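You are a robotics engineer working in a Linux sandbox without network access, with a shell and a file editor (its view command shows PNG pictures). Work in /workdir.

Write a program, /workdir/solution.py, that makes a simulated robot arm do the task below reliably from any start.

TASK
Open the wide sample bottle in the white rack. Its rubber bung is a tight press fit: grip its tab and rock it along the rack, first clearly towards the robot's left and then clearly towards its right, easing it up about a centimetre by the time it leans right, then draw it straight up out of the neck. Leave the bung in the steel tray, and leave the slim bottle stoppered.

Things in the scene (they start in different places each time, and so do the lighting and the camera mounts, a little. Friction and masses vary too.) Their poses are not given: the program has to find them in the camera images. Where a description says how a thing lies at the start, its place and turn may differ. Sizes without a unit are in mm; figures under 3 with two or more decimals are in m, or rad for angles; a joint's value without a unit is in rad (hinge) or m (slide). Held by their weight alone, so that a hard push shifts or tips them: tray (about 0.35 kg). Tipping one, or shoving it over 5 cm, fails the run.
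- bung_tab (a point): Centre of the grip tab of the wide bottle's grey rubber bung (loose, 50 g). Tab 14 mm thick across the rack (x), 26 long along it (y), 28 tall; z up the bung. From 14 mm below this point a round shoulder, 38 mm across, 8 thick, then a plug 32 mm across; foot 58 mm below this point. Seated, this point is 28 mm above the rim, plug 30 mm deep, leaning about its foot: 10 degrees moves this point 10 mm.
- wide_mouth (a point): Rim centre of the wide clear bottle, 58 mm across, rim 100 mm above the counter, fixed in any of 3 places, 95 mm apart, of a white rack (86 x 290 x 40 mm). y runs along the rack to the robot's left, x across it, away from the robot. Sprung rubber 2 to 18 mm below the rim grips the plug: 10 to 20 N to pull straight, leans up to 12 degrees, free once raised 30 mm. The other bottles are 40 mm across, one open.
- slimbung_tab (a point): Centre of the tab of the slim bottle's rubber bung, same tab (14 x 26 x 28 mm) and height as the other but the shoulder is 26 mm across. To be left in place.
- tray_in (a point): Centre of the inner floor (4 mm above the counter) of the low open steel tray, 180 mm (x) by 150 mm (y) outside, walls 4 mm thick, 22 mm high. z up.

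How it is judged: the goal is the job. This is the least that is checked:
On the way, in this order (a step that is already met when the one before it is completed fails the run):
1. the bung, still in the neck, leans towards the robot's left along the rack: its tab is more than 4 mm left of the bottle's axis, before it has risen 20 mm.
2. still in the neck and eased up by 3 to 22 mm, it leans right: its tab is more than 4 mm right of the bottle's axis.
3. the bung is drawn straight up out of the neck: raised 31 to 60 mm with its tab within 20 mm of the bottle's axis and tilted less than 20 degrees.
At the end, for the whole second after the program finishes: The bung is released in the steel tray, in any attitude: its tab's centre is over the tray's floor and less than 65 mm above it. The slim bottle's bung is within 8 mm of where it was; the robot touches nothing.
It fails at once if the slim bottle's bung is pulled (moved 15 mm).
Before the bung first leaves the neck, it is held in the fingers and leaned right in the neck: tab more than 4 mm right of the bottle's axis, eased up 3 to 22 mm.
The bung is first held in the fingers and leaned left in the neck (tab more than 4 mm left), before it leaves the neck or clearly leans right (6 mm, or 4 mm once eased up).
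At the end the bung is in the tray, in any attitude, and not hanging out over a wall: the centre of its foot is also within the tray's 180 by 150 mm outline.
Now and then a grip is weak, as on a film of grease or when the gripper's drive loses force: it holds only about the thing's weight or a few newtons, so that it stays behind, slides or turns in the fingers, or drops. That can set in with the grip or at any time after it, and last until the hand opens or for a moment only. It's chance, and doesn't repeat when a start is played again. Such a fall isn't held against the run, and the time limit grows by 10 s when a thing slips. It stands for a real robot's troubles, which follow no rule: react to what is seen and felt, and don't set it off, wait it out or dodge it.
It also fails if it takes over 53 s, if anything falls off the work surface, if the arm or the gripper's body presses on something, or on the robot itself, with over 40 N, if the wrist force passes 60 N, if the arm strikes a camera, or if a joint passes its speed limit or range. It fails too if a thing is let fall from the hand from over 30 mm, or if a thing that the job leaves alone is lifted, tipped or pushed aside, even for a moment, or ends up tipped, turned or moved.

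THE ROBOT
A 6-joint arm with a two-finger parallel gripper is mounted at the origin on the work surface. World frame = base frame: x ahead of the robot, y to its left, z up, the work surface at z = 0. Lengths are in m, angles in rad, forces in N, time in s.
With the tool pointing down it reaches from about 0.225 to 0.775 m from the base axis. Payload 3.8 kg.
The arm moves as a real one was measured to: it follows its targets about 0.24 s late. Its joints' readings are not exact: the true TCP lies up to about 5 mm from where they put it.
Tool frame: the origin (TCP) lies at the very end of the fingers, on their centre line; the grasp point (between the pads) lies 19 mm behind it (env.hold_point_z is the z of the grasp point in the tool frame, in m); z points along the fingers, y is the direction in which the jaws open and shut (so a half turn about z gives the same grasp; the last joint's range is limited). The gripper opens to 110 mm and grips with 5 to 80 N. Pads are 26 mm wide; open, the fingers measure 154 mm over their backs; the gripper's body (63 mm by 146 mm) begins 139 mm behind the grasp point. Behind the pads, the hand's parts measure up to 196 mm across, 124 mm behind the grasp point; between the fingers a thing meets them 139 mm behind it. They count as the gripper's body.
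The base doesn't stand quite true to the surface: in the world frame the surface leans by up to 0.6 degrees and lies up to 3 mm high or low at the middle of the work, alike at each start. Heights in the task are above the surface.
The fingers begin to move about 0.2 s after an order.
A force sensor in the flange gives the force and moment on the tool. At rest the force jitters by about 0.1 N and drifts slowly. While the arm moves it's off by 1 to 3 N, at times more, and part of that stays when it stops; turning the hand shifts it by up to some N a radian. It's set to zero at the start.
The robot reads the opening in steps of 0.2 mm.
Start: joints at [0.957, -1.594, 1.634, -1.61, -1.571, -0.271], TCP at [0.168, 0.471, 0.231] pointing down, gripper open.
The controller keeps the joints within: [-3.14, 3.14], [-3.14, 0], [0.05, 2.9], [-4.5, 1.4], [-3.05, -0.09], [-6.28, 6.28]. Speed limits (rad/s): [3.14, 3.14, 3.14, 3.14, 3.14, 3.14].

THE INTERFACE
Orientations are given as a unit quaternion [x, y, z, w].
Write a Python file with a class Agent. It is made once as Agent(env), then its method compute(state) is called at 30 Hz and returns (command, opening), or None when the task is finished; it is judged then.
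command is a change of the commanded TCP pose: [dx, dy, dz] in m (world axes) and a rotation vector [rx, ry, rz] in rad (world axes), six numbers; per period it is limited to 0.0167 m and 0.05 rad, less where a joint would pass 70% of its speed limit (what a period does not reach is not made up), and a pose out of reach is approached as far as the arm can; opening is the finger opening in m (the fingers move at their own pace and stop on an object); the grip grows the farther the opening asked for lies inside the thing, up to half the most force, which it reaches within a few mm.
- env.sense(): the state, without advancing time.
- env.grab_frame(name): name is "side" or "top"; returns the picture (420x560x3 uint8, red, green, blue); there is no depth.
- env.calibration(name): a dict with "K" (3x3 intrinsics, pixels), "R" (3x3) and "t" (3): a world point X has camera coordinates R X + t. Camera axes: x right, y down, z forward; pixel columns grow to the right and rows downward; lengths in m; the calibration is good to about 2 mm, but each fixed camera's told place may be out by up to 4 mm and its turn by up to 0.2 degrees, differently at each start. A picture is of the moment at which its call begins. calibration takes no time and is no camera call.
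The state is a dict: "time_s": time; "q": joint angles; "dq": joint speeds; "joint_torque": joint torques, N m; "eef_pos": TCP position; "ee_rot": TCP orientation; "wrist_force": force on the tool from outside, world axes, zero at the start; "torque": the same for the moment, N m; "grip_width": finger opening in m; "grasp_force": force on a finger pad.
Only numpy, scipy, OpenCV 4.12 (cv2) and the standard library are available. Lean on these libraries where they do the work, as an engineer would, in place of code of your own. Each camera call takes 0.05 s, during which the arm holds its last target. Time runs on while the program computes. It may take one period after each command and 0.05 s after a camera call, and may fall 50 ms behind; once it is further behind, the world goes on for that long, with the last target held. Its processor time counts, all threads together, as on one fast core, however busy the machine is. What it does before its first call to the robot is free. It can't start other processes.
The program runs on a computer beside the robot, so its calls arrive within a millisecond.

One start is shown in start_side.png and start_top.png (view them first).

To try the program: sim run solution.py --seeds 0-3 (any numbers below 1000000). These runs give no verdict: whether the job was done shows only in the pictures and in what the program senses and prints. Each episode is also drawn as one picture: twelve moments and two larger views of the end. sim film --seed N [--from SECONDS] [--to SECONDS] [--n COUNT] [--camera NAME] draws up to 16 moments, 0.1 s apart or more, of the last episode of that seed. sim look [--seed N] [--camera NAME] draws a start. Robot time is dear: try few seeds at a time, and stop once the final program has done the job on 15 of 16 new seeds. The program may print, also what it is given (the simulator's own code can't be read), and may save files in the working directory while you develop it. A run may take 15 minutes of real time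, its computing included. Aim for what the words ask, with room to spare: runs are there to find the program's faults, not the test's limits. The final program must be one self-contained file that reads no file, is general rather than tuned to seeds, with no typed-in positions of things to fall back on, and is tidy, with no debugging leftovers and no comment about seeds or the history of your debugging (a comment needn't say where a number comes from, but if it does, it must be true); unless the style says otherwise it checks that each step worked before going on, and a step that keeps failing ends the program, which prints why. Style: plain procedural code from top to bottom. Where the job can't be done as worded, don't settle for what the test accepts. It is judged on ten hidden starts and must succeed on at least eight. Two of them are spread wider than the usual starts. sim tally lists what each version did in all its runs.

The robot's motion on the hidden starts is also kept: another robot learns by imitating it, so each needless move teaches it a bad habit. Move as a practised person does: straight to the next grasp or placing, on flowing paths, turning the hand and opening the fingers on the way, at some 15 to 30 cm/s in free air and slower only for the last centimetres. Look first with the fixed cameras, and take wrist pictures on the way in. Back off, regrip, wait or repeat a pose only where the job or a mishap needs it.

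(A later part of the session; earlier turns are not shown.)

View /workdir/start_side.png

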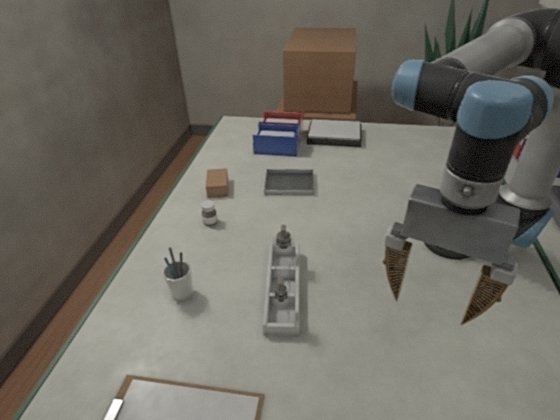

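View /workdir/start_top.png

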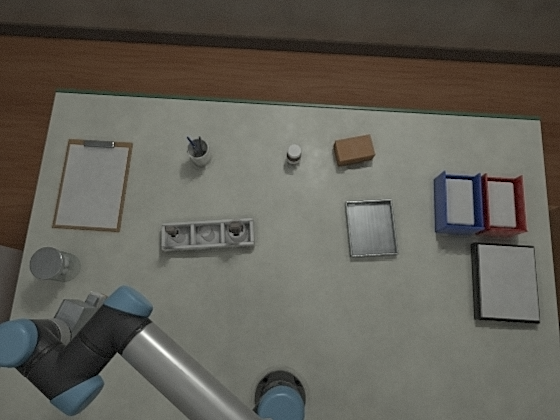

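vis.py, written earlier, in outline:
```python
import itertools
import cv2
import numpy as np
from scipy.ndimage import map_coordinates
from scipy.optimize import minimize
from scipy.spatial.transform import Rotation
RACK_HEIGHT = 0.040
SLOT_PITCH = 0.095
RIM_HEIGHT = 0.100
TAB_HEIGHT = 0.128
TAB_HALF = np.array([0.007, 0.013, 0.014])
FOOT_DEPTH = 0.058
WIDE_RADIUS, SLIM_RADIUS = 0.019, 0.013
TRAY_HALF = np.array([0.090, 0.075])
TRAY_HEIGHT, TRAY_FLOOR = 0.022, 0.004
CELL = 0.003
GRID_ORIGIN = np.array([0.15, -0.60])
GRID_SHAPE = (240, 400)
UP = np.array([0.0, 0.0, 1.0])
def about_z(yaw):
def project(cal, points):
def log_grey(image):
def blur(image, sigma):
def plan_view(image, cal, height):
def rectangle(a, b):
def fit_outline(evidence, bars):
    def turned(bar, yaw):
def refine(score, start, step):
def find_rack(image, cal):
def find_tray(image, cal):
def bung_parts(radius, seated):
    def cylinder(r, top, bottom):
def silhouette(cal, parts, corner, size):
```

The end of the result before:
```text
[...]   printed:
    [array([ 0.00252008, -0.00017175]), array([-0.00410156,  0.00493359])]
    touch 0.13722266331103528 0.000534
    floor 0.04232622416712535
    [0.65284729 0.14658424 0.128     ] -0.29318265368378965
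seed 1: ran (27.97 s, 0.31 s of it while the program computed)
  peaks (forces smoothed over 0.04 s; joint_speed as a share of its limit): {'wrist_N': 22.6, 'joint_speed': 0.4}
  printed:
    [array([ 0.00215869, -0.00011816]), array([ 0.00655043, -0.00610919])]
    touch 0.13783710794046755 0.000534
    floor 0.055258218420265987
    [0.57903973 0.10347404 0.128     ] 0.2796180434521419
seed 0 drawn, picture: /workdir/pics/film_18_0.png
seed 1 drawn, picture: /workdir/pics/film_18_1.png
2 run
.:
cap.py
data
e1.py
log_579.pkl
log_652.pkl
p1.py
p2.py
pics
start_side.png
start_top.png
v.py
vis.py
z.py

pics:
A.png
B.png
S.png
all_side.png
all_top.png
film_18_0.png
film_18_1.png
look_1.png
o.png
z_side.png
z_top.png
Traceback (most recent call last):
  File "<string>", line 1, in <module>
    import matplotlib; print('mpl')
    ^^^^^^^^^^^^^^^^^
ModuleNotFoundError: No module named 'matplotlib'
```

View /workdir/pics/film_18_0.png

```bash
cd /workdir; cat > l.py <<'E'
import pickle,sys,numpy as np,cv2
from vis import *
np.set_printoptions(suppress=True,linewidth=200,precision=1)
rows=[]
for f in sys.argv[1:]:
  d=pickle.load(open(f,'rb')); R=about_z(d['yaw']).inv(); print(f)
  for i,l in enumerate(d['log']):
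    if l['ph'] in('app','touch','carry','rel','lower') and i%15: continue
    if i%3==0: print('%5.2f %-6s'%(l['time_s'],l['ph']),R.apply(l['cp']-d['tab'])*1e3,R.apply(l['eef_pos']-d['tab'])*1e3,'F',R.apply(l['wrist_force']),'M',R.apply(l['torque'])*100,'%.1f %.1f'%(l['grip_width']*1e3,l['grasp_force']))
  u=project(d['cal']['side'],d['tab']).astype(int)
  rows.append(np.hstack([cv2.resize(d['im'][k]['side'][u[1]-45:u[1]+30,u[0]-25:u[0]+25,::-1],None,fx=6,fy=6,interpolation=cv2.INTER_CUBIC) for k in('above','open','grip','left','right','up')]))
cv2.imwrite('pics/o.png',cv2.convertScaleAbs(np.vstack(rows),alpha=1.4))
E
python3 l.py log_652.pkl log_579.pkl
```

View /workdir/pics/o.png

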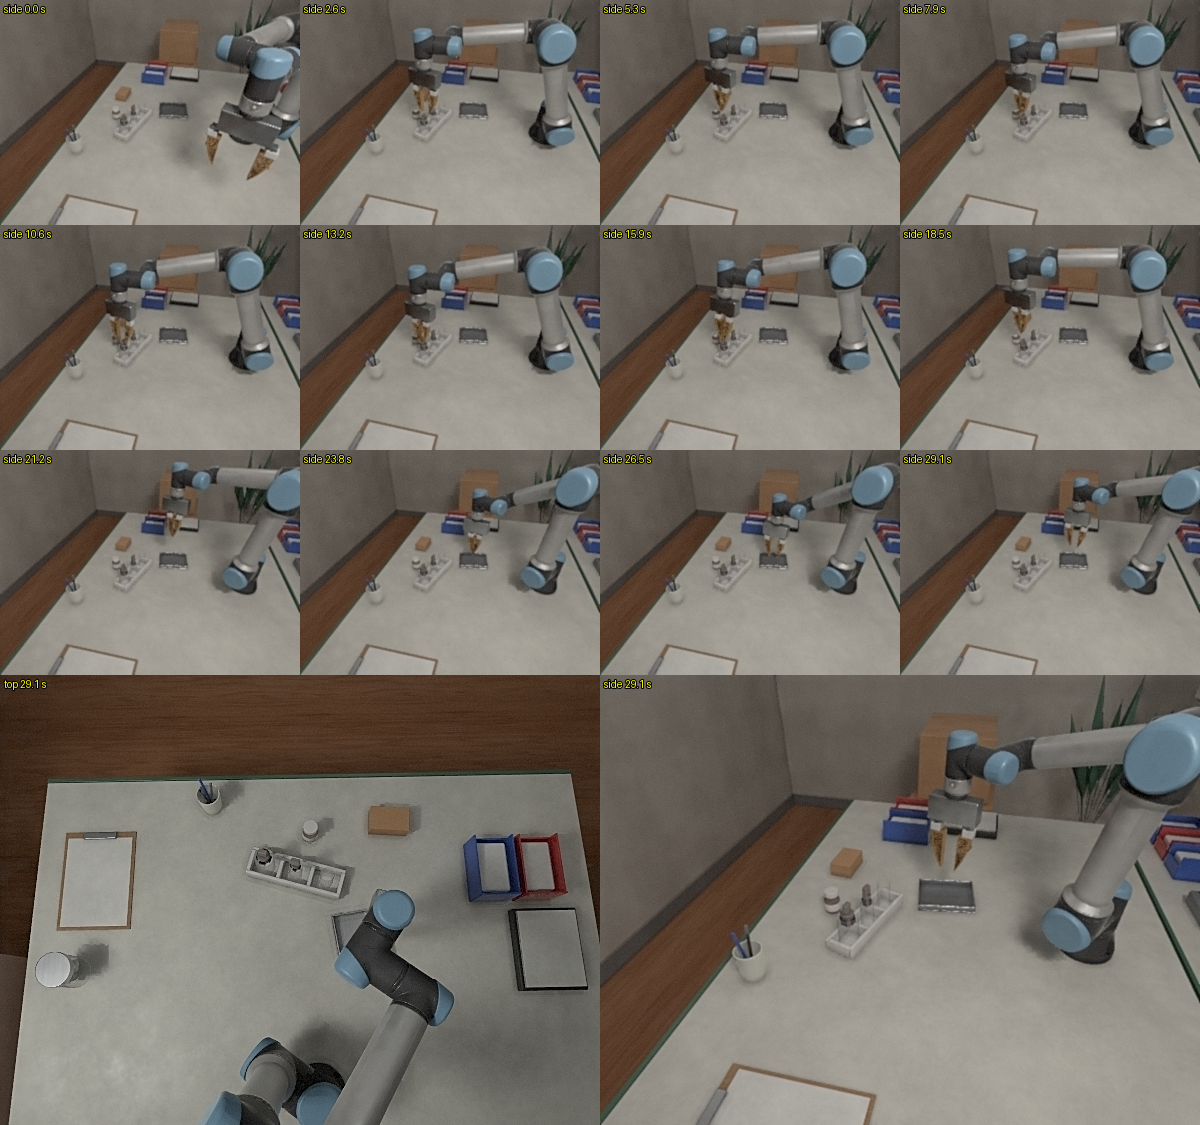

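```text
log_652.pkl
 0.00        [-557.8  170.4  103.1] [-557.8  170.4  103.1] F [0. 0. 0.] M [ 0.  -0.1  0.1] 110.5 0.0
 0.86 app    [-525.5  160.5   99.4] [-548.7  167.7  102.1] F [-0.5 -0.5  0.1] M [ 3.1 11.5 -1.2] 45.9 0.0
 1.36 app    [-380.8  116.3   83.1] [-455.3  140.6   91.6] F [-1.7  1.4 -0.7] M [ 4.7 13.8  0.3] 45.0 0.0
 1.86 app    [-177.1   54.1   60. ] [-268.5   85.5   70.9] F [ 0.2 -0.6 -0.4] M [ 0.8  2.1 -0.7] 45.0 0.0
 2.36 app    [-32.3   9.9  43.7] [-87.8  28.8  50.7] F [-0.6  0.3 -0.6] M [-3.4 -7.3  1.4] 45.0 0.0
 2.86 app    [ 0.  0. 40.] [-7.2  2.3 40.9] F [-0.4 -0.2 -0. ] M [-3.3 -4.3 -0.6] 45.0 0.0
 3.36 app    [ 0.  0. 40.] [-0.1  0.  40. ] F [-0.6  0.  -0.3] M [0.5 3.2 0.4] 45.0 0.0
 3.96 touch  [ 0.  0. 40.] [-0. -0. 40.] F [-0.4 -0.  -0. ] M [ 2.   3.  -0.8] 0.5 0.0
 4.46 touch  [ 0.  0. 40.] [-0. -0. 40.] F [-0.7  0.1  0. ] M [ 1.9  4.4 -0.7] 0.5 0.0
 5.06 touch  [ 0.   0.  37.3] [ 0.   0.  39.1] F [-0.6  0.1 -0.4] M [0.8 3.5 0. ] 0.5 0.0
 5.56 touch  [ 0.   0.  32.8] [ 0.  -0.  34.8] F [-0.3 -0.1  0.3] M [1.4 2.6 0.8] 0.5 0.0
 6.06 touch  [ 0.   0.  28.3] [-0.  -0.  30.3] F [-0.3  0.2  0.1] M [1.  1.8 0.8] 0.5 0.0
 6.56 touch  [ 0.   0.  23.8] [ 0.  -0.  25.8] F [-0.5 -0.4 -0.1] M [0.8 3.  0.4] 0.5 0.0
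 7.06 touch  [ 0.   0.  19.3] [-0.  -0.  21.3] F [-0.6  0.1  0.1] M [ 0.2  3.2 -0.2] 0.5 0.0
 7.56 touch  [ 0.   0.  14.8] [ 0.   0.  16.9] F [0.  0.2 0.2] M [ 2.3  1.8 -0.1] 0.5 0.0
 8.06 touch  [ 0.   0.  10.3] [-0.  -0.  12.3] F [-0.   0.3 -0. ] M [0.9 0.3 0.5] 0.5 0.0
 8.56 touch  [ 0.  0. 11.] [0.3 0.1 8.8] F [-2.  -0.3 10. ] M [-19.9  58.5   0.2] 0.5 4.8
 9.06 touch  [ 0.  0. 40.] [ 0.2  0.1 35. ] F [-0.9 -0.2 -0.2] M [-0.8  3.7 -1.9] 0.5 0.0
 9.56 touch  [ 0.  0. 40.] [ 0.  -0.  39.9] F [-0.2  0.4 -0.3] M [0.6 1.2 0.6] 45.0 0.0
 9.86 down   [ 0.  0. 40.] [ 0. -0. 40.] F [-0.7 -0.2 -0.7] M [ 0.1  3.9 -0.3] 45.0 0.0
 9.96 down   [ 0.   0.  37.6] [ 0.  0. 40.] F [-0.1 -0.2 -0.3] M [-0.3  2.3  0.2] 45.0 0.0
10.06 down   [ 0.   0.  29.9] [ 0.1  0.  39.2] F [-0.   0.7  0.2] M [-0.2  2.1 -0.7] 45.0 0.0
10.16 down   [ 0.   0.  18.1] [ 0.1  0.  35.9] F [-0.4  0.5  0.5] M [-1.1  2.1  1. ] 45.0 0.0
10.26 down   [0.  0.  5.7] [ 0.2  0.1 29. ] F [-1.1 -0.1  0.4] M [ 0.1  1.6 -0.8] 45.0 0.0
10.36 down   [ 0.   0.  -3.6] [ 0.2  0.1 19.3] F [-0.2 -0.6  0.5] M [ 0.2  2.9 -0.1] 45.0 0.0
10.46 down   [ 0.   0.  -7.6] [0.1 0.  9.1] F [-0.3  0.3 -0.4] M [1.7 0.9 0.7] 45.0 0.0
10.56 down   [ 0.  0. -8.] [0.  0.  0.9] F [-0.5  0.1 -0. ] M [0.7 2.  0.3] 45.0 0.0
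10.66 down   [ 0.  0. -8.] [-0.  -0.  -3.8] F [ 0.5 -0.4  0. ] M [-0.5  1.   0.6] 45.0 0.0
10.76 down   [ 0.  0. -8.] [-0.  -0.  -6.1] F [-0.7 -0.4  0.3] M [-0.   2.5 -0.3] 45.0 0.0
10.86 down   [ 0.  0. -8.] [-0.  -0.  -7.2] F [-0.4  0.1  0.5] M [ 0.4  3.3 -0.8] 45.0 0.0
10.96 down   [ 0.  0. -8.] [-0.  -0.  -7.6] F [-0.4  0.1  0. ] M [0.1 0.8 1.8] 45.0 0.0
11.16 close  [ 0.  0. -8.] [-0.  -0.  -7.9] F [-0.8 -0.   0.2] M [-0.1  4.3 -0.4] 45.0 0.0
11.26 close  [ 0.  0. -8.] [-0. -0. -8.] F [-0.6 -0.3  0.1] M [ 0.7  2.2 -1.2] 45.0 0.0
11.36 close  [ 0.  0. -8.] [-0. -0. -8.] F [-0.8  0.1  0.1] M [ 0.1  3.4 -0.2] 40.2 0.0
11.46 close  [ 0.  0. -8.] [-0.  0. -8.] F [-0.7  0.4  1. ] M [ 6.9 29.8  0.7] 11.7 40.0
11.56 close  [ 0.  0. -8.] [-0.  0. -8.] F [-0.8 -0.3  0.8] M [-0.9 18.1  0. ] 11.7 40.0
11.66 close  [ 0.  0. -8.] [-0.  0. -8.] F [-0.8 -0.2  0.7] M [ 0.2 19.6 -0.6] 11.7 40.0
11.76 close  [ 0.  0. -8.] [-0.1  0.  -8. ] F [-1.   0.1  0.2] M [-0.  15.1  1. ] 12.3 15.0
11.86 close  [ 0.  0. -8.] [-0.  0. -8.] F [-0.9  0.4  0.5] M [-1.2 16.6 -0.3] 12.6 13.0
11.96 close  [ 0.  0. -8.] [-0.  0. -8.] F [-0.8 -0.   0.1] M [-0.8 15.2 -0.4] 12.6 13.0
12.06 close  [ 0.  0. -8.] [-0.  0. -8.] F [-0.7  0.1  0.2] M [-0.  15.2 -0.4] 12.6 13.0
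12.16 close  [ 0.  0. -8.] [-0.  0. -8.] F [-1.1  0.3  0.1] M [ 0.3 16.  -0.1] 12.6 13.0
12.26 close  [ 0.  0. -8.] [-0.1  0.  -8. ] F [-0.6  0.1  0.1] M [-0.6 16.7 -0. ] 12.6 13.0
12.36 close  [ 0.  0. -8.] [-0.  0. -8.] F [-0.7 -0.2 -0.2] M [-0.7 16.3  0.4] 12.6 13.0
12.46 close  [ 0.  0. -8.] [-0.  0. -8.] F [-1.1  0.  -0.1] M [-0.1 16.1  0.9] 12.6 13.0
12.56 close  [ 0.  0. -8.] [-0.1  0.  -8. ] F [-1.  -0.1  0.1] M [-0.8 16.3 -0.3] 12.6 13.0
12.76 left   [ 0.  0. -8.] [-0.  0. -8.] F [-0.8 -0.2  0.3] M [ 0.7 15.9 -0.3] 12.6 13.0
12.86 left   [-0.   0.1 -8. ] [-0.1  0.  -8. ] F [-1.  -0.1 -0.1] M [-1.3 15.8 -0.7] 12.6 13.0
12.96 left   [ 0.   0.6 -8. ] [-0.1  0.  -8. ] F [-0.8 -0.2  0.4] M [-4.7 20.7 -0.2] 12.6 13.0
13.06 left   [ 0.   1.5 -8. ] [-0.1  0.1 -8. ] F [-1.1 -0.9  0.2] M [-22.9  30.3  -0.3] 12.6 13.0
13.16 left   [ 0.   2.6 -8.1] [-0.1  0.5 -8.1] F [-1.2 -1.6  0.4] M [-42.5  34.6  -0.5] 12.6 13.0
13.26 left   [-0.   3.9 -8.2] [-0.1  1.2 -8.1] F [-1.2 -1.8 -0.2] M [-39.2  31.6  -1.2] 12.5 13.0
13.36 left   [ 0.   5.1 -8.3] [-0.1  2.2 -8.2] F [-1.4 -1.5 -0.1] M [-32.5  30.6  -2. ] 12.5 13.0
13.46 left   [-0.   6.1 -8.4] [-0.1  3.4 -8.3] F [-1.6 -1.3 -0.1] M [-23.8  29.4  -2.1] 12.3 13.0
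13.56 left   [ 0.   6.7 -8.5] [-0.1  4.6 -8.4] F [-1.2 -1.7 -0.4] M [-17.   24.5  -3.1] 12.3 13.0
13.66 left   [-0.   6.9 -8.5] [-0.1  5.5 -8.5] F [-0.7 -1.8 -0.6] M [-11.9  22.9  -3. ] 12.1 13.0
13.76 left   [ 0.   7.  -8.5] [-0.1  6.2 -8.5] F [-0.8 -1.4 -0.9] M [-5.6 21.2 -3.1] 12.1 13.0
13.86 left   [ 0.   7.  -8.5] [-0.1  6.5 -8.6] F [-1.2 -1.9 -0.7] M [-6.6 23.9 -4.3] 11.9 13.0
13.96 left   [ 0.   7.  -8.5] [-0.1  6.7 -8.6] F [-1.8 -1.6 -0.2] M [-5.2 27.2 -4.3] 11.9 13.0
14.06 left   [ 0.   7.  -8.5] [-0.1  6.7 -8.6] F [-1.4 -1.4 -0.7] M [-6.3 27.3 -3.3] 11.9 13.0
14.16 left   [ 0.   7.  -8.5] [-0.1  6.8 -8.6] F [-1.  -1.5 -0.8] M [-2.7 20.8 -3.5] 11.9 13.0
14.36 right  [-0.   7.  -8.5] [-0.1  6.8 -8.6] F [-1.3 -1.6 -1. ] M [-3.2 20.7 -3. ] 11.9 13.0
14.46 right  [-0.   6.9 -8.4] [-0.1  6.8 -8.6] F [-1.  -1.6 -0.9] M [-4.1 20.7 -1.8] 11.9 13.0
14.56 right  [-0.   6.6 -8.1] [-0.   6.7 -8.5] F [-1.  -1.7 -0.8] M [-0.1 16.9 -3.3] 11.9 13.0
14.66 right  [-0.   5.9 -7.6] [-0.1  6.7 -8.5] F [-1.1 -1.  -1.9] M [18.1 11.1 -1.5] 11.9 13.0
14.76 right  [ 0.   4.9 -6.8] [-0.1  6.5 -8.2] F [-0.4  0.2 -2.2] M [53.2  4.   0.1] 11.9 13.0
14.86 right  [-0.   3.6 -5.7] [-0.2  6.  -7.8] F [-0.8  0.6 -1.8] M [67.  10.7 -1.6] 11.9 13.0
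14.96 right  [ 0.   2.  -4.5] [-0.2  5.1 -7. ] F [-0.9  1.5 -1.4] M [68.1 10.6 -2. ] 11.9 13.0
15.06 right  [ 0.   0.3 -3.2] [-0.2  3.9 -6. ] F [-0.8  1.7 -1.2] M [59.3  8.  -0.9] 11.9 13.0
15.16 right  [-0.  -1.4 -2. ] [-0.2  2.4 -5. ] F [-0.9  1.3 -1.6] M [50.5  7.7 -0.8] 12.1 13.0
15.26 right  [ 0.  -3.1 -0.9] [-0.2  0.8 -3.8] F [-0.7  1.2 -1.3] M [39.5  6.6 -0.4] 12.1 13.0
15.36 right  [-0.  -4.5  0. ] [-0.2 -0.9 -2.7] F [-0.3  1.  -1.3] M [28.  7.  0.] 12.1 13.0
15.46 right  [-0.  -5.6  0.7] [-0.2 -2.5 -1.6] F [-0.5  1.7 -0.4] M [18.4  9.2  0.6] 11.9 13.0
15.56 right  [ 0.  -6.4  1.2] [-0.1 -3.9 -0.6] F [-0.4  0.4 -0.6] M [7.7 8.9 1.5] 11.7 13.0
15.66 right  [ 0.  -6.8  1.4] [-0.1 -5.1  0.1] F [ 0.2  1.4 -1.3] M [ 3.3 10.1  2. ] 11.6 13.0
15.76 right  [ 0.  -6.9  1.5] [-0.1 -5.9  0.7] F [-0.   1.6 -0.5] M [-3.5 11.8  1.1] 11.4 13.0
15.86 right  [-0.  -7.   1.5] [-0.1 -6.4  1.1] F [-0.8  1.2 -0.5] M [-3.   6.8  0.9] 11.4 13.0
15.96 right  [-0.  -7.   1.5] [-0.1 -6.7  1.3] F [-0.7  1.5 -0.5] M [-4.   5.5  1.3] 11.2 13.0
16.06 right  [-0.  -7.   1.5] [-0.1 -6.8  1.4] F [-0.3  1.5 -0.7] M [-5.7  5.2  1.5] 11.2 13.0
16.16 right  [-0.  -7.   1.5] [-0.1 -6.8  1.4] F [-0.7  1.8 -0.7] M [-8.2  5.4  0.9] 11.2 13.0
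16.26 right  [-0.  -7.   1.5] [-0.1 -6.8  1.4] F [-0.5  1.8 -0.6] M [-8.1  2.8  0.9] 11.2 13.0
16.46 mid    [ 0.  -7.   1.5] [-0.1 -6.9  1.4] F [-0.5  1.3 -0.5] M [-8.4  3.9  0.3] 11.2 13.0
16.56 mid    [-0.  -6.7  1.7] [-0.1 -6.8  1.4] F [-0.7  1.3 -0.6] M [-9.2  2.3  1.3] 11.2 13.0
16.66 mid    [ 0.  -5.9  2.1] [-0.1 -6.8  1.4] F [-0.9  1.2 -0.7] M [-16.3  10.4   3. ] 11.2 13.0
16.76 mid    [-0.  -4.6  2.8] [-0.1 -6.6  1.6] F [-1.1  0.3 -1.1] M [-45.5  14.1   1.3] 11.2 13.0
16.86 mid    [ 0.  -2.9  3.6] [-0.1 -6.1  2. ] F [-0.6 -1.2 -0.3] M [-73.   16.2   2.1] 11.2 13.0
16.96 mid    [-0.  -1.5  4.3] [-0.1 -4.9  2.5] F [-1.  -1.9 -0.6] M [-67.9  15.4   0.8] 11.2 13.0
17.06 mid    [-0.  -0.5  4.8] [-0.1 -3.5  3.2] F [-0.5 -1.  -0. ] M [-56.   13.4   1.6] 11.0 13.0
17.16 mid    [ 0. -0.  5.] [-0.1 -2.2  3.8] F [-1.  -1.1 -0.4] M [-47.5  10.7  -0.1] 11.0 13.0
17.26 up     [0. 0. 5.] [-0.1 -1.1  4.3] F [-0.6 -1.2 -0.7] M [-39.8  10.8   0.1] 10.9 13.0
17.36 up     [0.  0.  5.4] [-0.1 -0.5  4.6] F [-0.8 -1.6 -1.1] M [-37.   10.5  -0.8] 10.7 13.0
17.46 up     [0.  0.  6.8] [-0.1 -0.3  4.8] F [-0.7 -1.2 -1.6] M [-26.7   8.7  -1.3] 10.5 13.0
17.56 up     [0.  0.  9.6] [-0.1 -0.1  5.5] F [-0.8 -1.  -2.4] M [-7.8  6.5 -0.8] 10.1 13.0
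17.66 up     [ 0.   0.  13.9] [-0.1 -0.1  7. ] F [-1.  -0.2 -2.2] M [-1.1  6.6 -0.9] 8.9 13.0
17.76 up     [ 0.   0.  19.6] [ 0.1  0.1 10.1] F [-1.   0.  -0.4] M [0.  4.9 0.4] 1.4 0.0
17.86 up     [ 0.   0.  26.4] [-0.  -0.  13.8] F [-0.4  0.6 -1.2] M [2.5 4.1 0.1] 0.5 0.0
17.96 up     [ 0.   0.  33.8] [ 0.  0. 19.] F [-0.5  0.2 -0.3] M [ 0.5  1.3 -1. ] 0.5 0.0
18.06 up     [ 0.   0.  41.2] [ 0.   0.  25.3] F [-0.4  0.1 -0.8] M [0.1 3.  1.1] 0.5 0.0
18.16 up     [ 0.   0.  48.2] [ 0.1  0.  32.2] F [-0.5 -0.1 -0.9] M [ 0.7  1.9 -0.9] 0.5 0.0
18.26 up     [ 0.   0.  54.3] [ 0.1  0.  39.2] F [-0.4 -0.3 -0.4] M [ 0.7  3.7 -1.1] 0.5 0.0
18.36 up     [ 0.   0.  59.1] [ 0.1  0.  46. ] F [-0.5 -0.1  0.2] M [-0.4  4.4  0.1] 0.5 0.0
18.46 up     [ 0.   0.  62.5] [ 0.1  0.  52. ] F [-0.4 -0.  -0.2] M [-0.5  0.3 -0.3] 0.5 0.0
18.56 up     [ 0.   0.  64.3] [ 0.1  0.  56.9] F [-1.1 -0.2  0.1] M [0.5 4.3 1.3] 0.5 0.0
18.66 up     [ 0.  0. 65.] [ 0.1  0.  60.5] F [-0.3  0.3 -1. ] M [1.6 4.2 0.7] 0.5 0.0
18.76 up     [ 0.  0. 65.] [ 0.1  0.  62.8] F [-0.7  0.1 -0.4] M [ 1.9  3.9 -0.1] 0.5 0.0
18.86 up     [ 0.  0. 65.] [ 0.  0. 64.] F [-0.4  0.3 -0.3] M [-0.4  1.9 -0.1] 0.5 0.0
18.96 up     [ 0.  0. 65.] [ 0.   0.  64.6] F [-0.1 -0.2 -0.4] M [ 0.2  1.  -0.4] 0.5 0.0
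19.06 up     [ 0.  0. 65.] [ 0.   0.  64.8] F [-0.3 -0.3 -0.3] M [ 1.   1.3 -1.1] 0.5 0.0
19.16 up     [ 0.  0. 65.] [ 0.  -0.  64.9] F [-0.2 -0.1 -0.5] M [2.  1.6 0.4] 0.5 0.0
19.66 carry  [ -5.2 -11.9  65. ] [-0.8 -1.8 65. ] F [-0.6  1.2 -0.1] M [ 8.6 -1.3  0.3] 0.5 0.0
20.16 carry  [ -51.3 -116.6   65. ] [-25.8 -60.7  65.4] F [ 0.5  0.2 -0.1] M [12.1 -2.2 -0.5] 0.5 0.0
20.66 carry  [-116.9 -265.7   65. ] [ -86.7 -202.9   66.1] F [-0.  -0.  -0.8] M [-1.4  2.8 -0.7] 0.5 0.0
21.16 carry  [-147.2 -334.6   65. ] [-137.3 -314.2   65.3] F [-0.3 -0.4 -0.1] M [-8.9  8.2  0.1] 0.5 0.0
21.66 lower  [-147.9 -336.3   48.4] [-147.6 -335.8   62.3] F [-0.6  0.6 -0. ] M [3.1 4.3 1.3] 0.5 0.0
22.16 lower  [-147.9 -336.3  -37. ] [-147.2 -336.6    1.2] F [-1.   0.1 -0.3] M [0.  2.4 0.1] 0.5 0.0
22.66 lower  [-147.9 -336.3  -58. ] [-147.8 -336.4  -54.4] F [-0.5 -0.2 -0. ] M [-0.1  2.2  0.8] 0.5 0.0
23.26 lower  [-147.9 -336.3  -59.6] [-147.9 -336.3  -58.1] F [-0.3  0.   0.4] M [ 1.6  2.8 -0.7] 0.5 0.0
23.76 lower  [-147.9 -336.3  -65.6] [-147.9 -336.3  -62.9] F [-0.2 -0.   0.2] M [ 2.5  2.6 -0. ] 0.5 0.0
24.26 lower  [-147.9 -336.3  -71.6] [-147.9 -336.3  -68.9] F [ 0.1  0.1 -0.1] M [1.6 2.4 1.9] 0.5 0.0
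24.76 lower  [-147.9 -336.3  -77.6] [-147.9 -336.3  -74.9] F [-1.3  0.2  0.1] M [1.6 3.6 0.4] 0.5 0.0
25.26 lower  [-147.9 -336.3  -83.6] [-147.9 -336.3  -80.9] F [-0.4 -0.1 -0.1] M [-0.2  4.   0.3] 0.5 0.0
25.76 rel    [-147.9 -336.3  -88.4] [-147.9 -336.3  -86.8] F [-0.4  0.3  0.7] M [1.7 2.  1.3] 0.5 0.0
26.26 rel    [-147.9 -336.3  -88.4] [-147.9 -336.3  -88.4] F [-0.3  0.   0.7] M [ 1.5  1.7 -1. ] 45.0 0.0
26.86 rel    [-147.9 -336.3  -66.4] [-148.1 -336.3  -85.3] F [-1.  -0.2 -1. ] M [ 1.4  4.6 -0.6] 45.0 0.0
27.36 rel    [-147.9 -336.3   -8.4] [-147.3 -336.5  -23.4] F [-0.6 -0.2  0.1] M [-0.1  4.2  0.3] 45.0 0.0
log_579.pkl
 0.00        [-293.6  466.6  103.1] [-293.6  466.6  103.1] F [0. 0. 0.] M [1.2 0.4 0.4] 110.5 0.0
 0.91 app    [-276.6  439.6   99.4] [-288.8  459.   102.1] F [-0.   1.5 -0.3] M [ 8.3  7.  -1.7] 45.9 0.0
 1.41 app    [-200.4  318.5   83.1] [-238.6  381.7   91.7] F [ 0.5  1.2 -0.2] M [ 9.   5.8 -0.5] 45.0 0.0
 1.91 app    [-93.2 148.1  60. ] [-139.   226.8   70.6] F [1.6 1.3 1. ] M [0.9 0.8 0.9] 45.0 0.0
 2.41 app    [-17.   27.   43.7] [-45.   75.   50.4] F [1.6 0.7 0.3] M [-7.7 -5.4  0.5] 45.0 0.0
 2.91 app    [-0. -0. 40.] [-3.7  6.2 40.9] F [ 1.4  1.1 -0.1] M [-5.5 -4.6  2.3] 45.0 0.0
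 3.41 app    [-0. -0. 40.] [-0.1  0.1 40. ] F [1.6 1.6 0.3] M [1.7 0.5 2.2] 45.0 0.0
 4.01 touch  [-0. -0. 40.] [-0.  0. 40.] F [ 1.6  2.3 -0.1] M [1.9 0.5 2. ] 0.5 0.0
 4.51 touch  [-0. -0. 40.] [-0.  0. 40.] F [ 1.5  1.9 -0.1] M [2.1 0.5 1.3] 0.5 0.0
 5.11 touch  [-0.  -0.  37.3] [ 0.  -0.  39.1] F [1.7 1.6 0.4] M [1.7 0.4 0.6] 0.5 0.0
 5.61 touch  [-0.  -0.  32.8] [-0.   0.  34.8] F [1.4 1.6 0.5] M [0.5 0.2 0.7] 0.5 0.0
 6.11 touch  [-0.  -0.  28.3] [ 0.  -0.  30.3] F [1.5 1.7 0.5] M [ 0.7 -0.1  1.9] 0.5 0.0
 6.61 touch  [-0.  -0.  23.8] [-0.   0.  25.8] F [1.9 1.6 0.2] M [ 2.7 -0.   1.9] 0.5 0.0
 7.11 touch  [-0.  -0.  19.3] [ 0.  -0.  21.3] F [1.9 1.7 0.6] M [ 1.9 -0.6  1.2] 0.5 0.0
 7.61 touch  [-0.  -0.  14.8] [ 0.  -0.  16.8] F [1.5 1.7 0.3] M [ 1.6 -0.8  1.5] 0.5 0.0
 8.11 touch  [-0.  -0.  10.3] [-0.   0.  12.3] F [1.8 1.2 0.5] M [-0.3 -0.6  1.7] 0.5 0.0
 8.61 touch  [-0.  -0.  17.9] [ 0.3 -0.1  9.6] F [-0.2  2.2  8. ] M [17.7 59.6  1.9] 0.5 3.8
 9.11 touch  [ 0.  0. 40.] [ 0.1 -0.  37.1] F [ 1.6  0.8 -0.1] M [ 2.3 -0.8  2.7] 0.5 0.0
 9.61 touch  [ 0.  0. 40.] [ 0. -0. 40.] F [ 1.7  1.6 -0.2] M [ 0.5 -0.2  1.4] 45.0 0.0
 9.91 down   [ 0.   0.  38.9] [-0.  0. 40.] F [ 1.6  1.3 -0.1] M [ 2.5 -0.1  2.3] 45.0 0.0
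10.01 down   [ 0.   0.  33.1] [ 0.  -0.  39.6] F [1.8 1.5 0. ] M [ 3.4 -0.2  2.2] 45.0 0.0
10.11 down   [ 0.   0.  22.3] [ 0.1 -0.  37.4] F [1.4 1.6 1.3] M [1.4 0.3 1.6] 45.0 0.0
10.21 down   [0.  0.  9.7] [ 0.2 -0.1 31.7] F [1.8 1.2 1.2] M [ 0.9 -0.7  1. ] 45.0 0.0
10.31 down   [ 0.   0.  -1.1] [ 0.2 -0.1 22.7] F [2.1 1.1 0.6] M [1.3 0.1 2.1] 45.0 0.0
10.41 down   [ 0.   0.  -6.9] [ 0.2 -0.1 12.3] F [1.8 1.3 0.2] M [ 1.3 -0.5  3.5] 45.0 0.0
10.51 down   [ 0.  0. -8.] [ 0.1 -0.   3.3] F [ 2.3  1.1 -0.2] M [ 2.2 -2.   2.3] 45.0 0.0
10.61 down   [ 0.  0. -8.] [-0.  -0.  -2.6] F [ 2.3  1.3 -0.5] M [1.5 0.3 3.8] 45.0 0.0
10.71 down   [ 0.  0. -8.] [-0.  -0.  -5.5] F [1.9 1.3 0.1] M [ 1.5 -1.2  2. ] 45.0 0.0
10.81 down   [ 0.  0. -8.] [-0.   0.  -6.9] F [1.5 1.3 0.2] M [ 2.  -1.3  3.1] 45.0 0.0
10.91 down   [ 0.  0. -8.] [-0.   0.  -7.5] F [2.2 1.3 0.4] M [ 0.4 -0.8  1.5] 45.0 0.0
11.01 down   [ 0.  0. -8.] [-0.   0.  -7.8] F [1.7 1.3 0.2] M [1.2 0.1 2.8] 45.0 0.0
11.21 close  [ 0.  0. -8.] [-0. -0. -8.] F [1.9 1.3 0.6] M [ 1.3 -1.3  1.7] 45.0 0.0
11.31 close  [ 0.  0. -8.] [-0.  0. -8.] F [2.  1.4 0.2] M [ 1.2 -0.4  2.5] 45.0 0.0
11.41 close  [ 0.  0. -8.] [ 0. -0. -8.] F [ 2.1  1.2 -0.1] M [1.7 0.2 2.2] 19.0 0.0
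11.51 close  [ 0.  0. -8.] [ 0.3 -0.  -7.8] F [4.  1.1 0.2] M [  1.9 -77.6   4. ] 11.7 40.0
11.61 close  [ 0.  0. -8.] [ 0.3 -0.  -7.8] F [3.6 1.3 0.4] M [  2.7 -76.8   2.1] 11.7 40.0
11.71 close  [ 0.  0. -8.] [ 0.3 -0.  -7.8] F [4.  1.2 0.3] M [  3.  -76.9   2.3] 11.7 40.0
11.81 close  [ 0.  0. -8.] [ 0.3 -0.  -7.8] F [3.7 1.3 0.1] M [  1.9 -76.6   3.1] 11.7 40.0
11.91 close  [ 0.  0. -8.] [ 0.3 -0.  -7.8] F [4.  1.3 0.4] M [  4.5 -76.6   3. ] 11.7 40.0
12.01 close  [ 0.  0. -8.] [ 0.3 -0.  -7.8] F [3.8 1.  0.5] M [  3.1 -75.4   1.8] 11.7 40.0
12.11 close  [ 0.  0. -8.] [ 0.3 -0.  -7.8] F [3.6 0.9 0.3] M [  1.9 -77.3   2.7] 11.7 40.0
12.21 close  [ 0.  0. -8.] [ 0.3 -0.  -7.8] F [3.7 1.5 0.3] M [  2.2 -76.4   2.2] 11.7 40.0
12.31 close  [ 0.  0. -8.] [ 0.3 -0.  -7.8] F [3.9 1.4 0.2] M [  1.4 -75.9   1.7] 11.7 40.0
12.41 close  [ 0.  0. -8.] [ 0.3 -0.  -7.8] F [3.7 1.2 0.5] M [  3.2 -76.3   2.8] 11.7 40.0
12.51 close  [ 0.  0. -8.] [ 0.3 -0.  -7.8] F [4.  1.1 0.3] M [  2.2 -77.7   4. ] 11.7 40.0
12.61 close  [ 0.  0. -8.] [ 0.3 -0.  -7.8] F [4.  1.4 0.4] M [  2.6 -75.4   1.1] 11.7 40.0
12.81 left   [ 0.   0.1 -8. ] [ 0.3 -0.  -7.8] F [3.9 1.4 0.5] M [  2.4 -74.7   2.1] 11.7 40.0
12.91 left   [ 0.   0.4 -8. ] [ 0.3  0.  -7.8] F [3.8 1.2 0.2] M [  4.2 -74.2   3. ] 11.7 40.0
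13.01 left   [-0.   1.1 -8. ] [ 0.3  0.1 -7.8] F [3.5 0.5 0.6] M [ -1.4 -76.3   3. ] 11.7 40.0
13.11 left   [ 0.   2.2 -8. ] [ 0.3  0.4 -7.9] F [3.8 0.5 0.5] M [-21.6 -77.4   5.7] 11.7 40.0
13.21 left   [-0.   3.5 -8.1] [ 0.3  0.9 -7.9] F [ 3.6 -0.5  1.4] M [-45.4 -77.7   6.4] 11.7 40.0
13.31 left   [ 0.   4.8 -8.2] [ 0.3  1.7 -7.9] F [ 4.1 -1.   1.6] M [-64.2 -69.7   5.6] 11.7 40.0
13.41 left   [-0.   5.8 -8.3] [ 0.3  2.8 -7.9] F [ 3.  -1.9  2.6] M [-79.5 -57.2   7.8] 11.7 40.0
13.51 left   [-0.   6.6 -8.4] [ 0.3  3.8 -7.9] F [ 3.  -1.6  4.3] M [-93.1 -49.2   9.2] 11.7 40.0
13.61 left   [-0.   6.9 -8.5] [ 0.4  4.8 -7.9] F [ 3.2 -2.4  4. ] M [-102.3  -46.3    9.4] 11.7 40.0
13.71 left   [-0.   7.  -8.5] [ 0.4  5.5 -7.9] F [ 2.9 -2.3  3.8] M [-108.7  -47.5    8.8] 11.7 40.0
13.81 left   [-0.   7.  -8.5] [ 0.4  5.9 -7.9] F [ 3.2 -2.7  3.6] M [-114.7  -43.6    9.4] 11.7 40.0
13.91 left   [-0.   7.  -8.5] [ 0.4  6.1 -7.9] F [ 3.1 -2.5  3.6] M [-110.3  -44.9    9.2] 11.7 40.0
14.01 left   [-0.   7.  -8.5] [ 0.4  6.2 -7.9] F [ 3.1 -2.4  3.6] M [-112.7  -43.3    9.9] 11.7 40.0
14.11 left   [-0.   7.  -8.5] [ 0.4  6.2 -7.9] F [ 2.9 -2.4  4. ] M [-108.   -42.1   10.2] 11.7 40.0
14.21 left   [-0.   7.  -8.5] [ 0.4  6.2 -7.9] F [ 2.9 -2.2  4. ] M [-108.4  -41.5    9.1] 11.7 40.0
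14.41 right  [-0.   6.9 -8.5] [ 0.4  6.2 -7.9] F [ 2.8 -2.1  3.6] M [-108.2  -42.3    8.5] 11.7 40.0
14.51 right  [-0.   6.7 -8.3] [ 0.4  6.2 -7.9] F [ 3.4 -2.   3.4] M [-108.6  -48.    10.8] 11.7 40.0
14.61 right  [ 0.   6.2 -7.8] [ 0.4  6.2 -7.9] F [ 3.2 -2.2  2.6] M [-108.7  -59.2   11.5] 11.7 40.0
14.71 right  [-0.   5.3 -7.1] [ 0.3  6.  -7.8] F [ 4.1 -2.   0.1] M [-93.2 -80.1  13.3] 11.7 40.0
14.81 right  [ 0.   4.  -6.1] [ 0.2  5.7 -7.6] F [ 5.1 -1.6 -3.9] M [ -60.3 -119.2   15.6] 11.7 40.0
14.91 right  [-0.   2.5 -4.9] [ 0.1  5.1 -7.3] F [ 4.9 -0.3 -5.4] M [ -32.3 -129.7   16.5] 11.7 40.0
15.01 right  [ 0.   0.9 -3.6] [ 0.   4.1 -6.6] F [ 5.2 -0.5 -7. ] M [ -12.2 -135.1   14.6] 11.7 40.0
15.11 right  [-0.  -0.9 -2.4] [-0.1  2.8 -5.8] F [ 4.7  0.1 -7.8] M [   3.4 -123.5    8.4] 11.7 40.0
15.21 right  [ 0.  -2.5 -1.2] [-0.2  1.4 -4.8] F [ 4.4  1.4 -8.8] M [  14.  -112.1    4.6] 11.7 40.0
15.31 right  [-0.  -4.  -0.3] [-0.3 -0.2 -3.7] F [ 4.5  2.5 -8.8] M [  20.  -106.4    2.2] 11.7 40.0
15.41 right  [ 0.  -5.3  0.5] [-0.3 -1.8 -2.6] F [ 4.6  2.5 -8.2] M [  16.9 -101.6   -3. ] 11.7 40.0
15.51 right  [-0.  -6.2  1. ] [-0.3 -3.2 -1.6] F [ 4.5  3.2 -8.2] M [ 16.9 -96.8  -3.8] 11.7 40.0
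15.61 right  [ 0.  -6.7  1.4] [-0.3 -4.4 -0.7] F [ 4.   3.2 -8.2] M [ 17.3 -91.4  -5.3] 11.7 40.0
15.71 right  [ 0.  -6.9  1.5] [-0.2 -5.3 -0. ] F [ 3.6  3.6 -8.4] M [ 13.2 -90.6  -8.9] 11.7 40.0
15.81 right  [ 0.  -7.   1.5] [-0.2 -5.9  0.4] F [ 4.2  3.8 -8.2] M [ 12.9 -85.9  -8.8] 11.7 40.0
15.91 right  [ 0.  -7.   1.5] [-0.2 -6.3  0.7] F [ 3.7  4.2 -8.2] M [ 10.4 -83.1  -8.8] 11.7 40.0
16.01 right  [ 0.  -7.   1.5] [-0.2 -6.4  0.8] F [ 3.4  3.5 -7.6] M [  9.9 -81.2  -8.3] 11.7 40.0
16.11 right  [ 0.  -7.   1.5] [-0.2 -6.5  0.9] F [ 3.2  3.  -7.9] M [  3.6 -83.6 -10.9] 11.7 40.0
16.21 right  [ 0.  -7.   1.5] [-0.1 -6.5  0.9] F [ 3.7  3.1 -8.5] M [ -0.2 -95.6 -11.1] 11.7 40.0
16.31 right  [ 0.  -7.   1.5] [-0.1 -6.5  0.9] F [ 3.5  3.4 -7.8] M [  1.2 -88.1 -11.3] 11.7 40.0
16.51 mid    [ 0.  -6.8  1.6] [-0.1 -6.5  0.9] F [ 3.6  3.2 -8. ] M [  0.9 -90.5 -10. ] 11.7 40.0
16.61 mid    [ 0.  -6.2  1.9] [-0.1 -6.5  0.9] F [ 3.5  3.4 -7.8] M [  3.  -88.3 -11.1] 11.7 40.0
16.71 mid    [-0.  -5.1  2.6] [-0.2 -6.3  1. ] F [ 3.8  3.3 -8.2] M [  4.3 -92.9 -10.5] 11.7 40.0
16.81 mid    [ 0.  -3.5  3.4] [-0.2 -5.8  1.4] F [ 3.9  2.9 -8. ] M [ -3.7 -97.   -9.2] 11.7 40.0
16.91 mid    [ 0.  -1.9  4.1] [-0.2 -4.8  1.9] F [ 4.4  1.7 -8.5] M [ -16.1 -103.1   -7.6] 11.7 40.0
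17.01 mid    [ 0.  -0.7  4.7] [-0.2 -3.6  2.5] F [ 4.4  1.2 -7.8] M [ -24.9 -104.5   -5.3] 11.7 40.0
17.11 mid    [-0.  -0.1  5. ] [-0.2 -2.2  3.1] F [ 4.3  1.1 -7.7] M [ -29.5 -102.7   -2.1] 11.7 40.0
17.21 mid    [0. 0. 5.] [-0.2 -1.1  3.7] F [ 4.2  1.5 -8.1] M [-32.8 -96.8   1.4] 11.7 40.0
17.31 up     [0.  0.  5.2] [-0.2 -0.5  4. ] F [ 4.4  0.5 -8.6] M [-31.1 -96.4   2.7] 11.7 40.0
17.41 up     [0.  0.  6.2] [-0.2 -0.1  4.3] F [ 4.   0.5 -8.6] M [-25.7 -93.6   2.1] 11.7 40.0
17.51 up     [0.  0.  8.5] [-0.2  0.   4.7] F [ 4.4  0.6 -8.9] M [-15.1 -97.6   3.1] 11.7 40.0
17.61 up     [ 0.   0.  12.3] [-0.2  0.1  5.9] F [ 3.8  1.3 -8.3] M [ -7.4 -93.5   2.2] 11.7 40.0
17.71 up     [ 0.   0.  17.6] [-0.2  0.1  8.2] F [ 4.2  1.5 -8.5] M [ -5.1 -91.2   2. ] 11.7 40.0
17.81 up     [ 0.  0. 24.] [-0.1  0.1 11.8] F [ 3.9  1.2 -6.3] M [ -3.8 -83.6   2. ] 11.7 40.0
17.91 up     [ 0.   0.  31.3] [ 0.1 -0.  17.1] F [ 1.6  1.4 -1.1] M [1.9 4.9 2.3] 11.7 40.0
18.01 up     [ 0.   0.  38.7] [-0.  -0.  23.1] F [ 1.7  1.6 -1.1] M [ 3.1 -0.2  1.4] 11.7 40.0
18.11 up     [ 0.  0. 46.] [ 0.  -0.  29.8] F [ 2.3  1.3 -0.7] M [ 2.  -1.3  2.3] 11.7 40.0
18.21 up     [ 0.   0.  52.4] [ 0.1 -0.  36.8] F [ 1.6  1.4 -1.1] M [ 1.5 -1.5  2.5] 11.7 40.0
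18.31 up     [ 0.   0.  57.7] [ 0.1 -0.  43.7] F [ 1.8  1.  -1. ] M [1.9 0.  1.5] 11.7 40.0
18.41 up     [ 0.   0.  61.5] [ 0.1 -0.  50. ] F [ 1.9  0.9 -0.7] M [1.6 1.  2.4] 11.7 40.0
18.51 up     [ 0.   0.  63.8] [ 0.1 -0.  55.3] F [ 1.3  1.5 -0.7] M [2.9 0.8 0.9] 11.7 40.0
18.61 up     [ 0.   0.  64.8] [ 0.1 -0.  59.4] F [ 2.   1.6 -0.9] M [ 2.8 -1.1  2.7] 11.7 40.0
18.71 up     [ 0.  0. 65.] [ 0.  -0.  62.1] F [ 1.7  0.8 -0.8] M [ 3.1 -1.   2.4] 11.7 40.0
18.81 up     [ 0.  0. 65.] [ 0.  -0.  63.6] F [ 2.   1.2 -1. ] M [ 2.2 -0.1  2.8] 11.7 40.0
18.91 up     [ 0.  0. 65.] [-0.   0.  64.3] F [ 1.9  0.9 -1.1] M [2.5 0.9 2.8] 11.7 40.0
19.01 up     [ 0.  0. 65.] [-0.   0.  64.7] F [ 1.7  0.8 -0.6] M [ 2.9 -1.6  3.6] 11.7 40.0
19.11 up     [ 0.  0. 65.] [-0.   0.  64.8] F [ 1.3  0.8 -0.9] M [ 2.6 -1.   1.5] 11.7 40.0
19.21 up     [ 0.  0. 65.] [-0.   0.  64.9] F [ 1.7  1.1 -1.1] M [ 1.9 -1.8  1.9] 11.7 40.0
19.71 carry  [ -8.1 -16.3  65. ] [-1.7 -3.3 64.9] F [ 1.6  1.7 -0.6] M [ 9.  -4.1  2.3] 11.7 40.0
20.21 carry  [ -56.6 -114.2   65. ] [-30.9 -63.6  65. ] F [ 1.9  2.7 -0.3] M [ 9.3 -4.5  1.9] 11.7 40.0
20.71 carry  [-116.5 -234.9   65. ] [ -90.1 -184.6   65. ] F [ 2.1  1.4 -0.4] M [-4.4  1.9  1.1] 11.7 40.0
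21.21 carry  [-139.  -280.4   65. ] [-132.5 -267.9   64.9] F [ 1.3  1.1 -0.6] M [-8.7  4.4  0.9] 11.7 40.0
21.71 lower  [-139.2 -280.7   39.2] [-139.  -280.5   59.2] F [1.4 1.7 0.8] M [2.5 1.1 1.5] 11.7 40.0
22.21 lower  [-139.2 -280.7  -45.3] [-138.8 -281.2  -10.4] F [ 2.1  1.3 -0.5] M [ 1.1 -1.8  2.2] 11.7 40.0
22.71 lower  [-139.2 -280.7  -58. ] [-139.2 -280.7  -56. ] F [ 1.9  1.5 -0.7] M [2.2 0.2 0.8] 11.7 40.0
23.31 lower  [-139.2 -280.7  -60.4] [-139.2 -280.7  -58.5] F [1.8 1.1 0.1] M [ 0.8 -0.4  2.8] 11.7 40.0
23.81 lower  [-139.2 -280.7  -66.4] [-139.2 -280.7  -63.7] F [ 1.8  1.  -0. ] M [ 2.9 -0.4  2.4] 11.7 40.0
24.31 lower  [-139.2 -280.7  -72.4] [-139.2 -280.7  -69.7] F [ 1.7  1.4 -0.1] M [ 1.4 -0.6  1.8] 11.7 40.0
24.81 rel    [-139.2 -280.7  -75.6] [-138.5 -281.4  -73.6] F [2.4 1.6 0.4] M [ 5.8 -0.5  2.6] 16.6 0.0
25.31 rel    [-139.2 -280.7  -75.6] [-139.2 -280.7  -75.6] F [2.3 1.  0.4] M [ 1.5 -0.3  3. ] 45.0 0.0
25.91 rel    [-139.2 -280.7  -29.4] [-139.2 -280.6  -61.9] F [ 2.1  1.6 -1.4] M [ 3.3 -1.5  2.1] 45.0 0.0
26.41 rel    [-139.2 -280.7    4.4] [-139.  -281.    -1.1] F [ 1.3  1.  -0.1] M [3.6 0.9 2. ] 45.0 0.0
```

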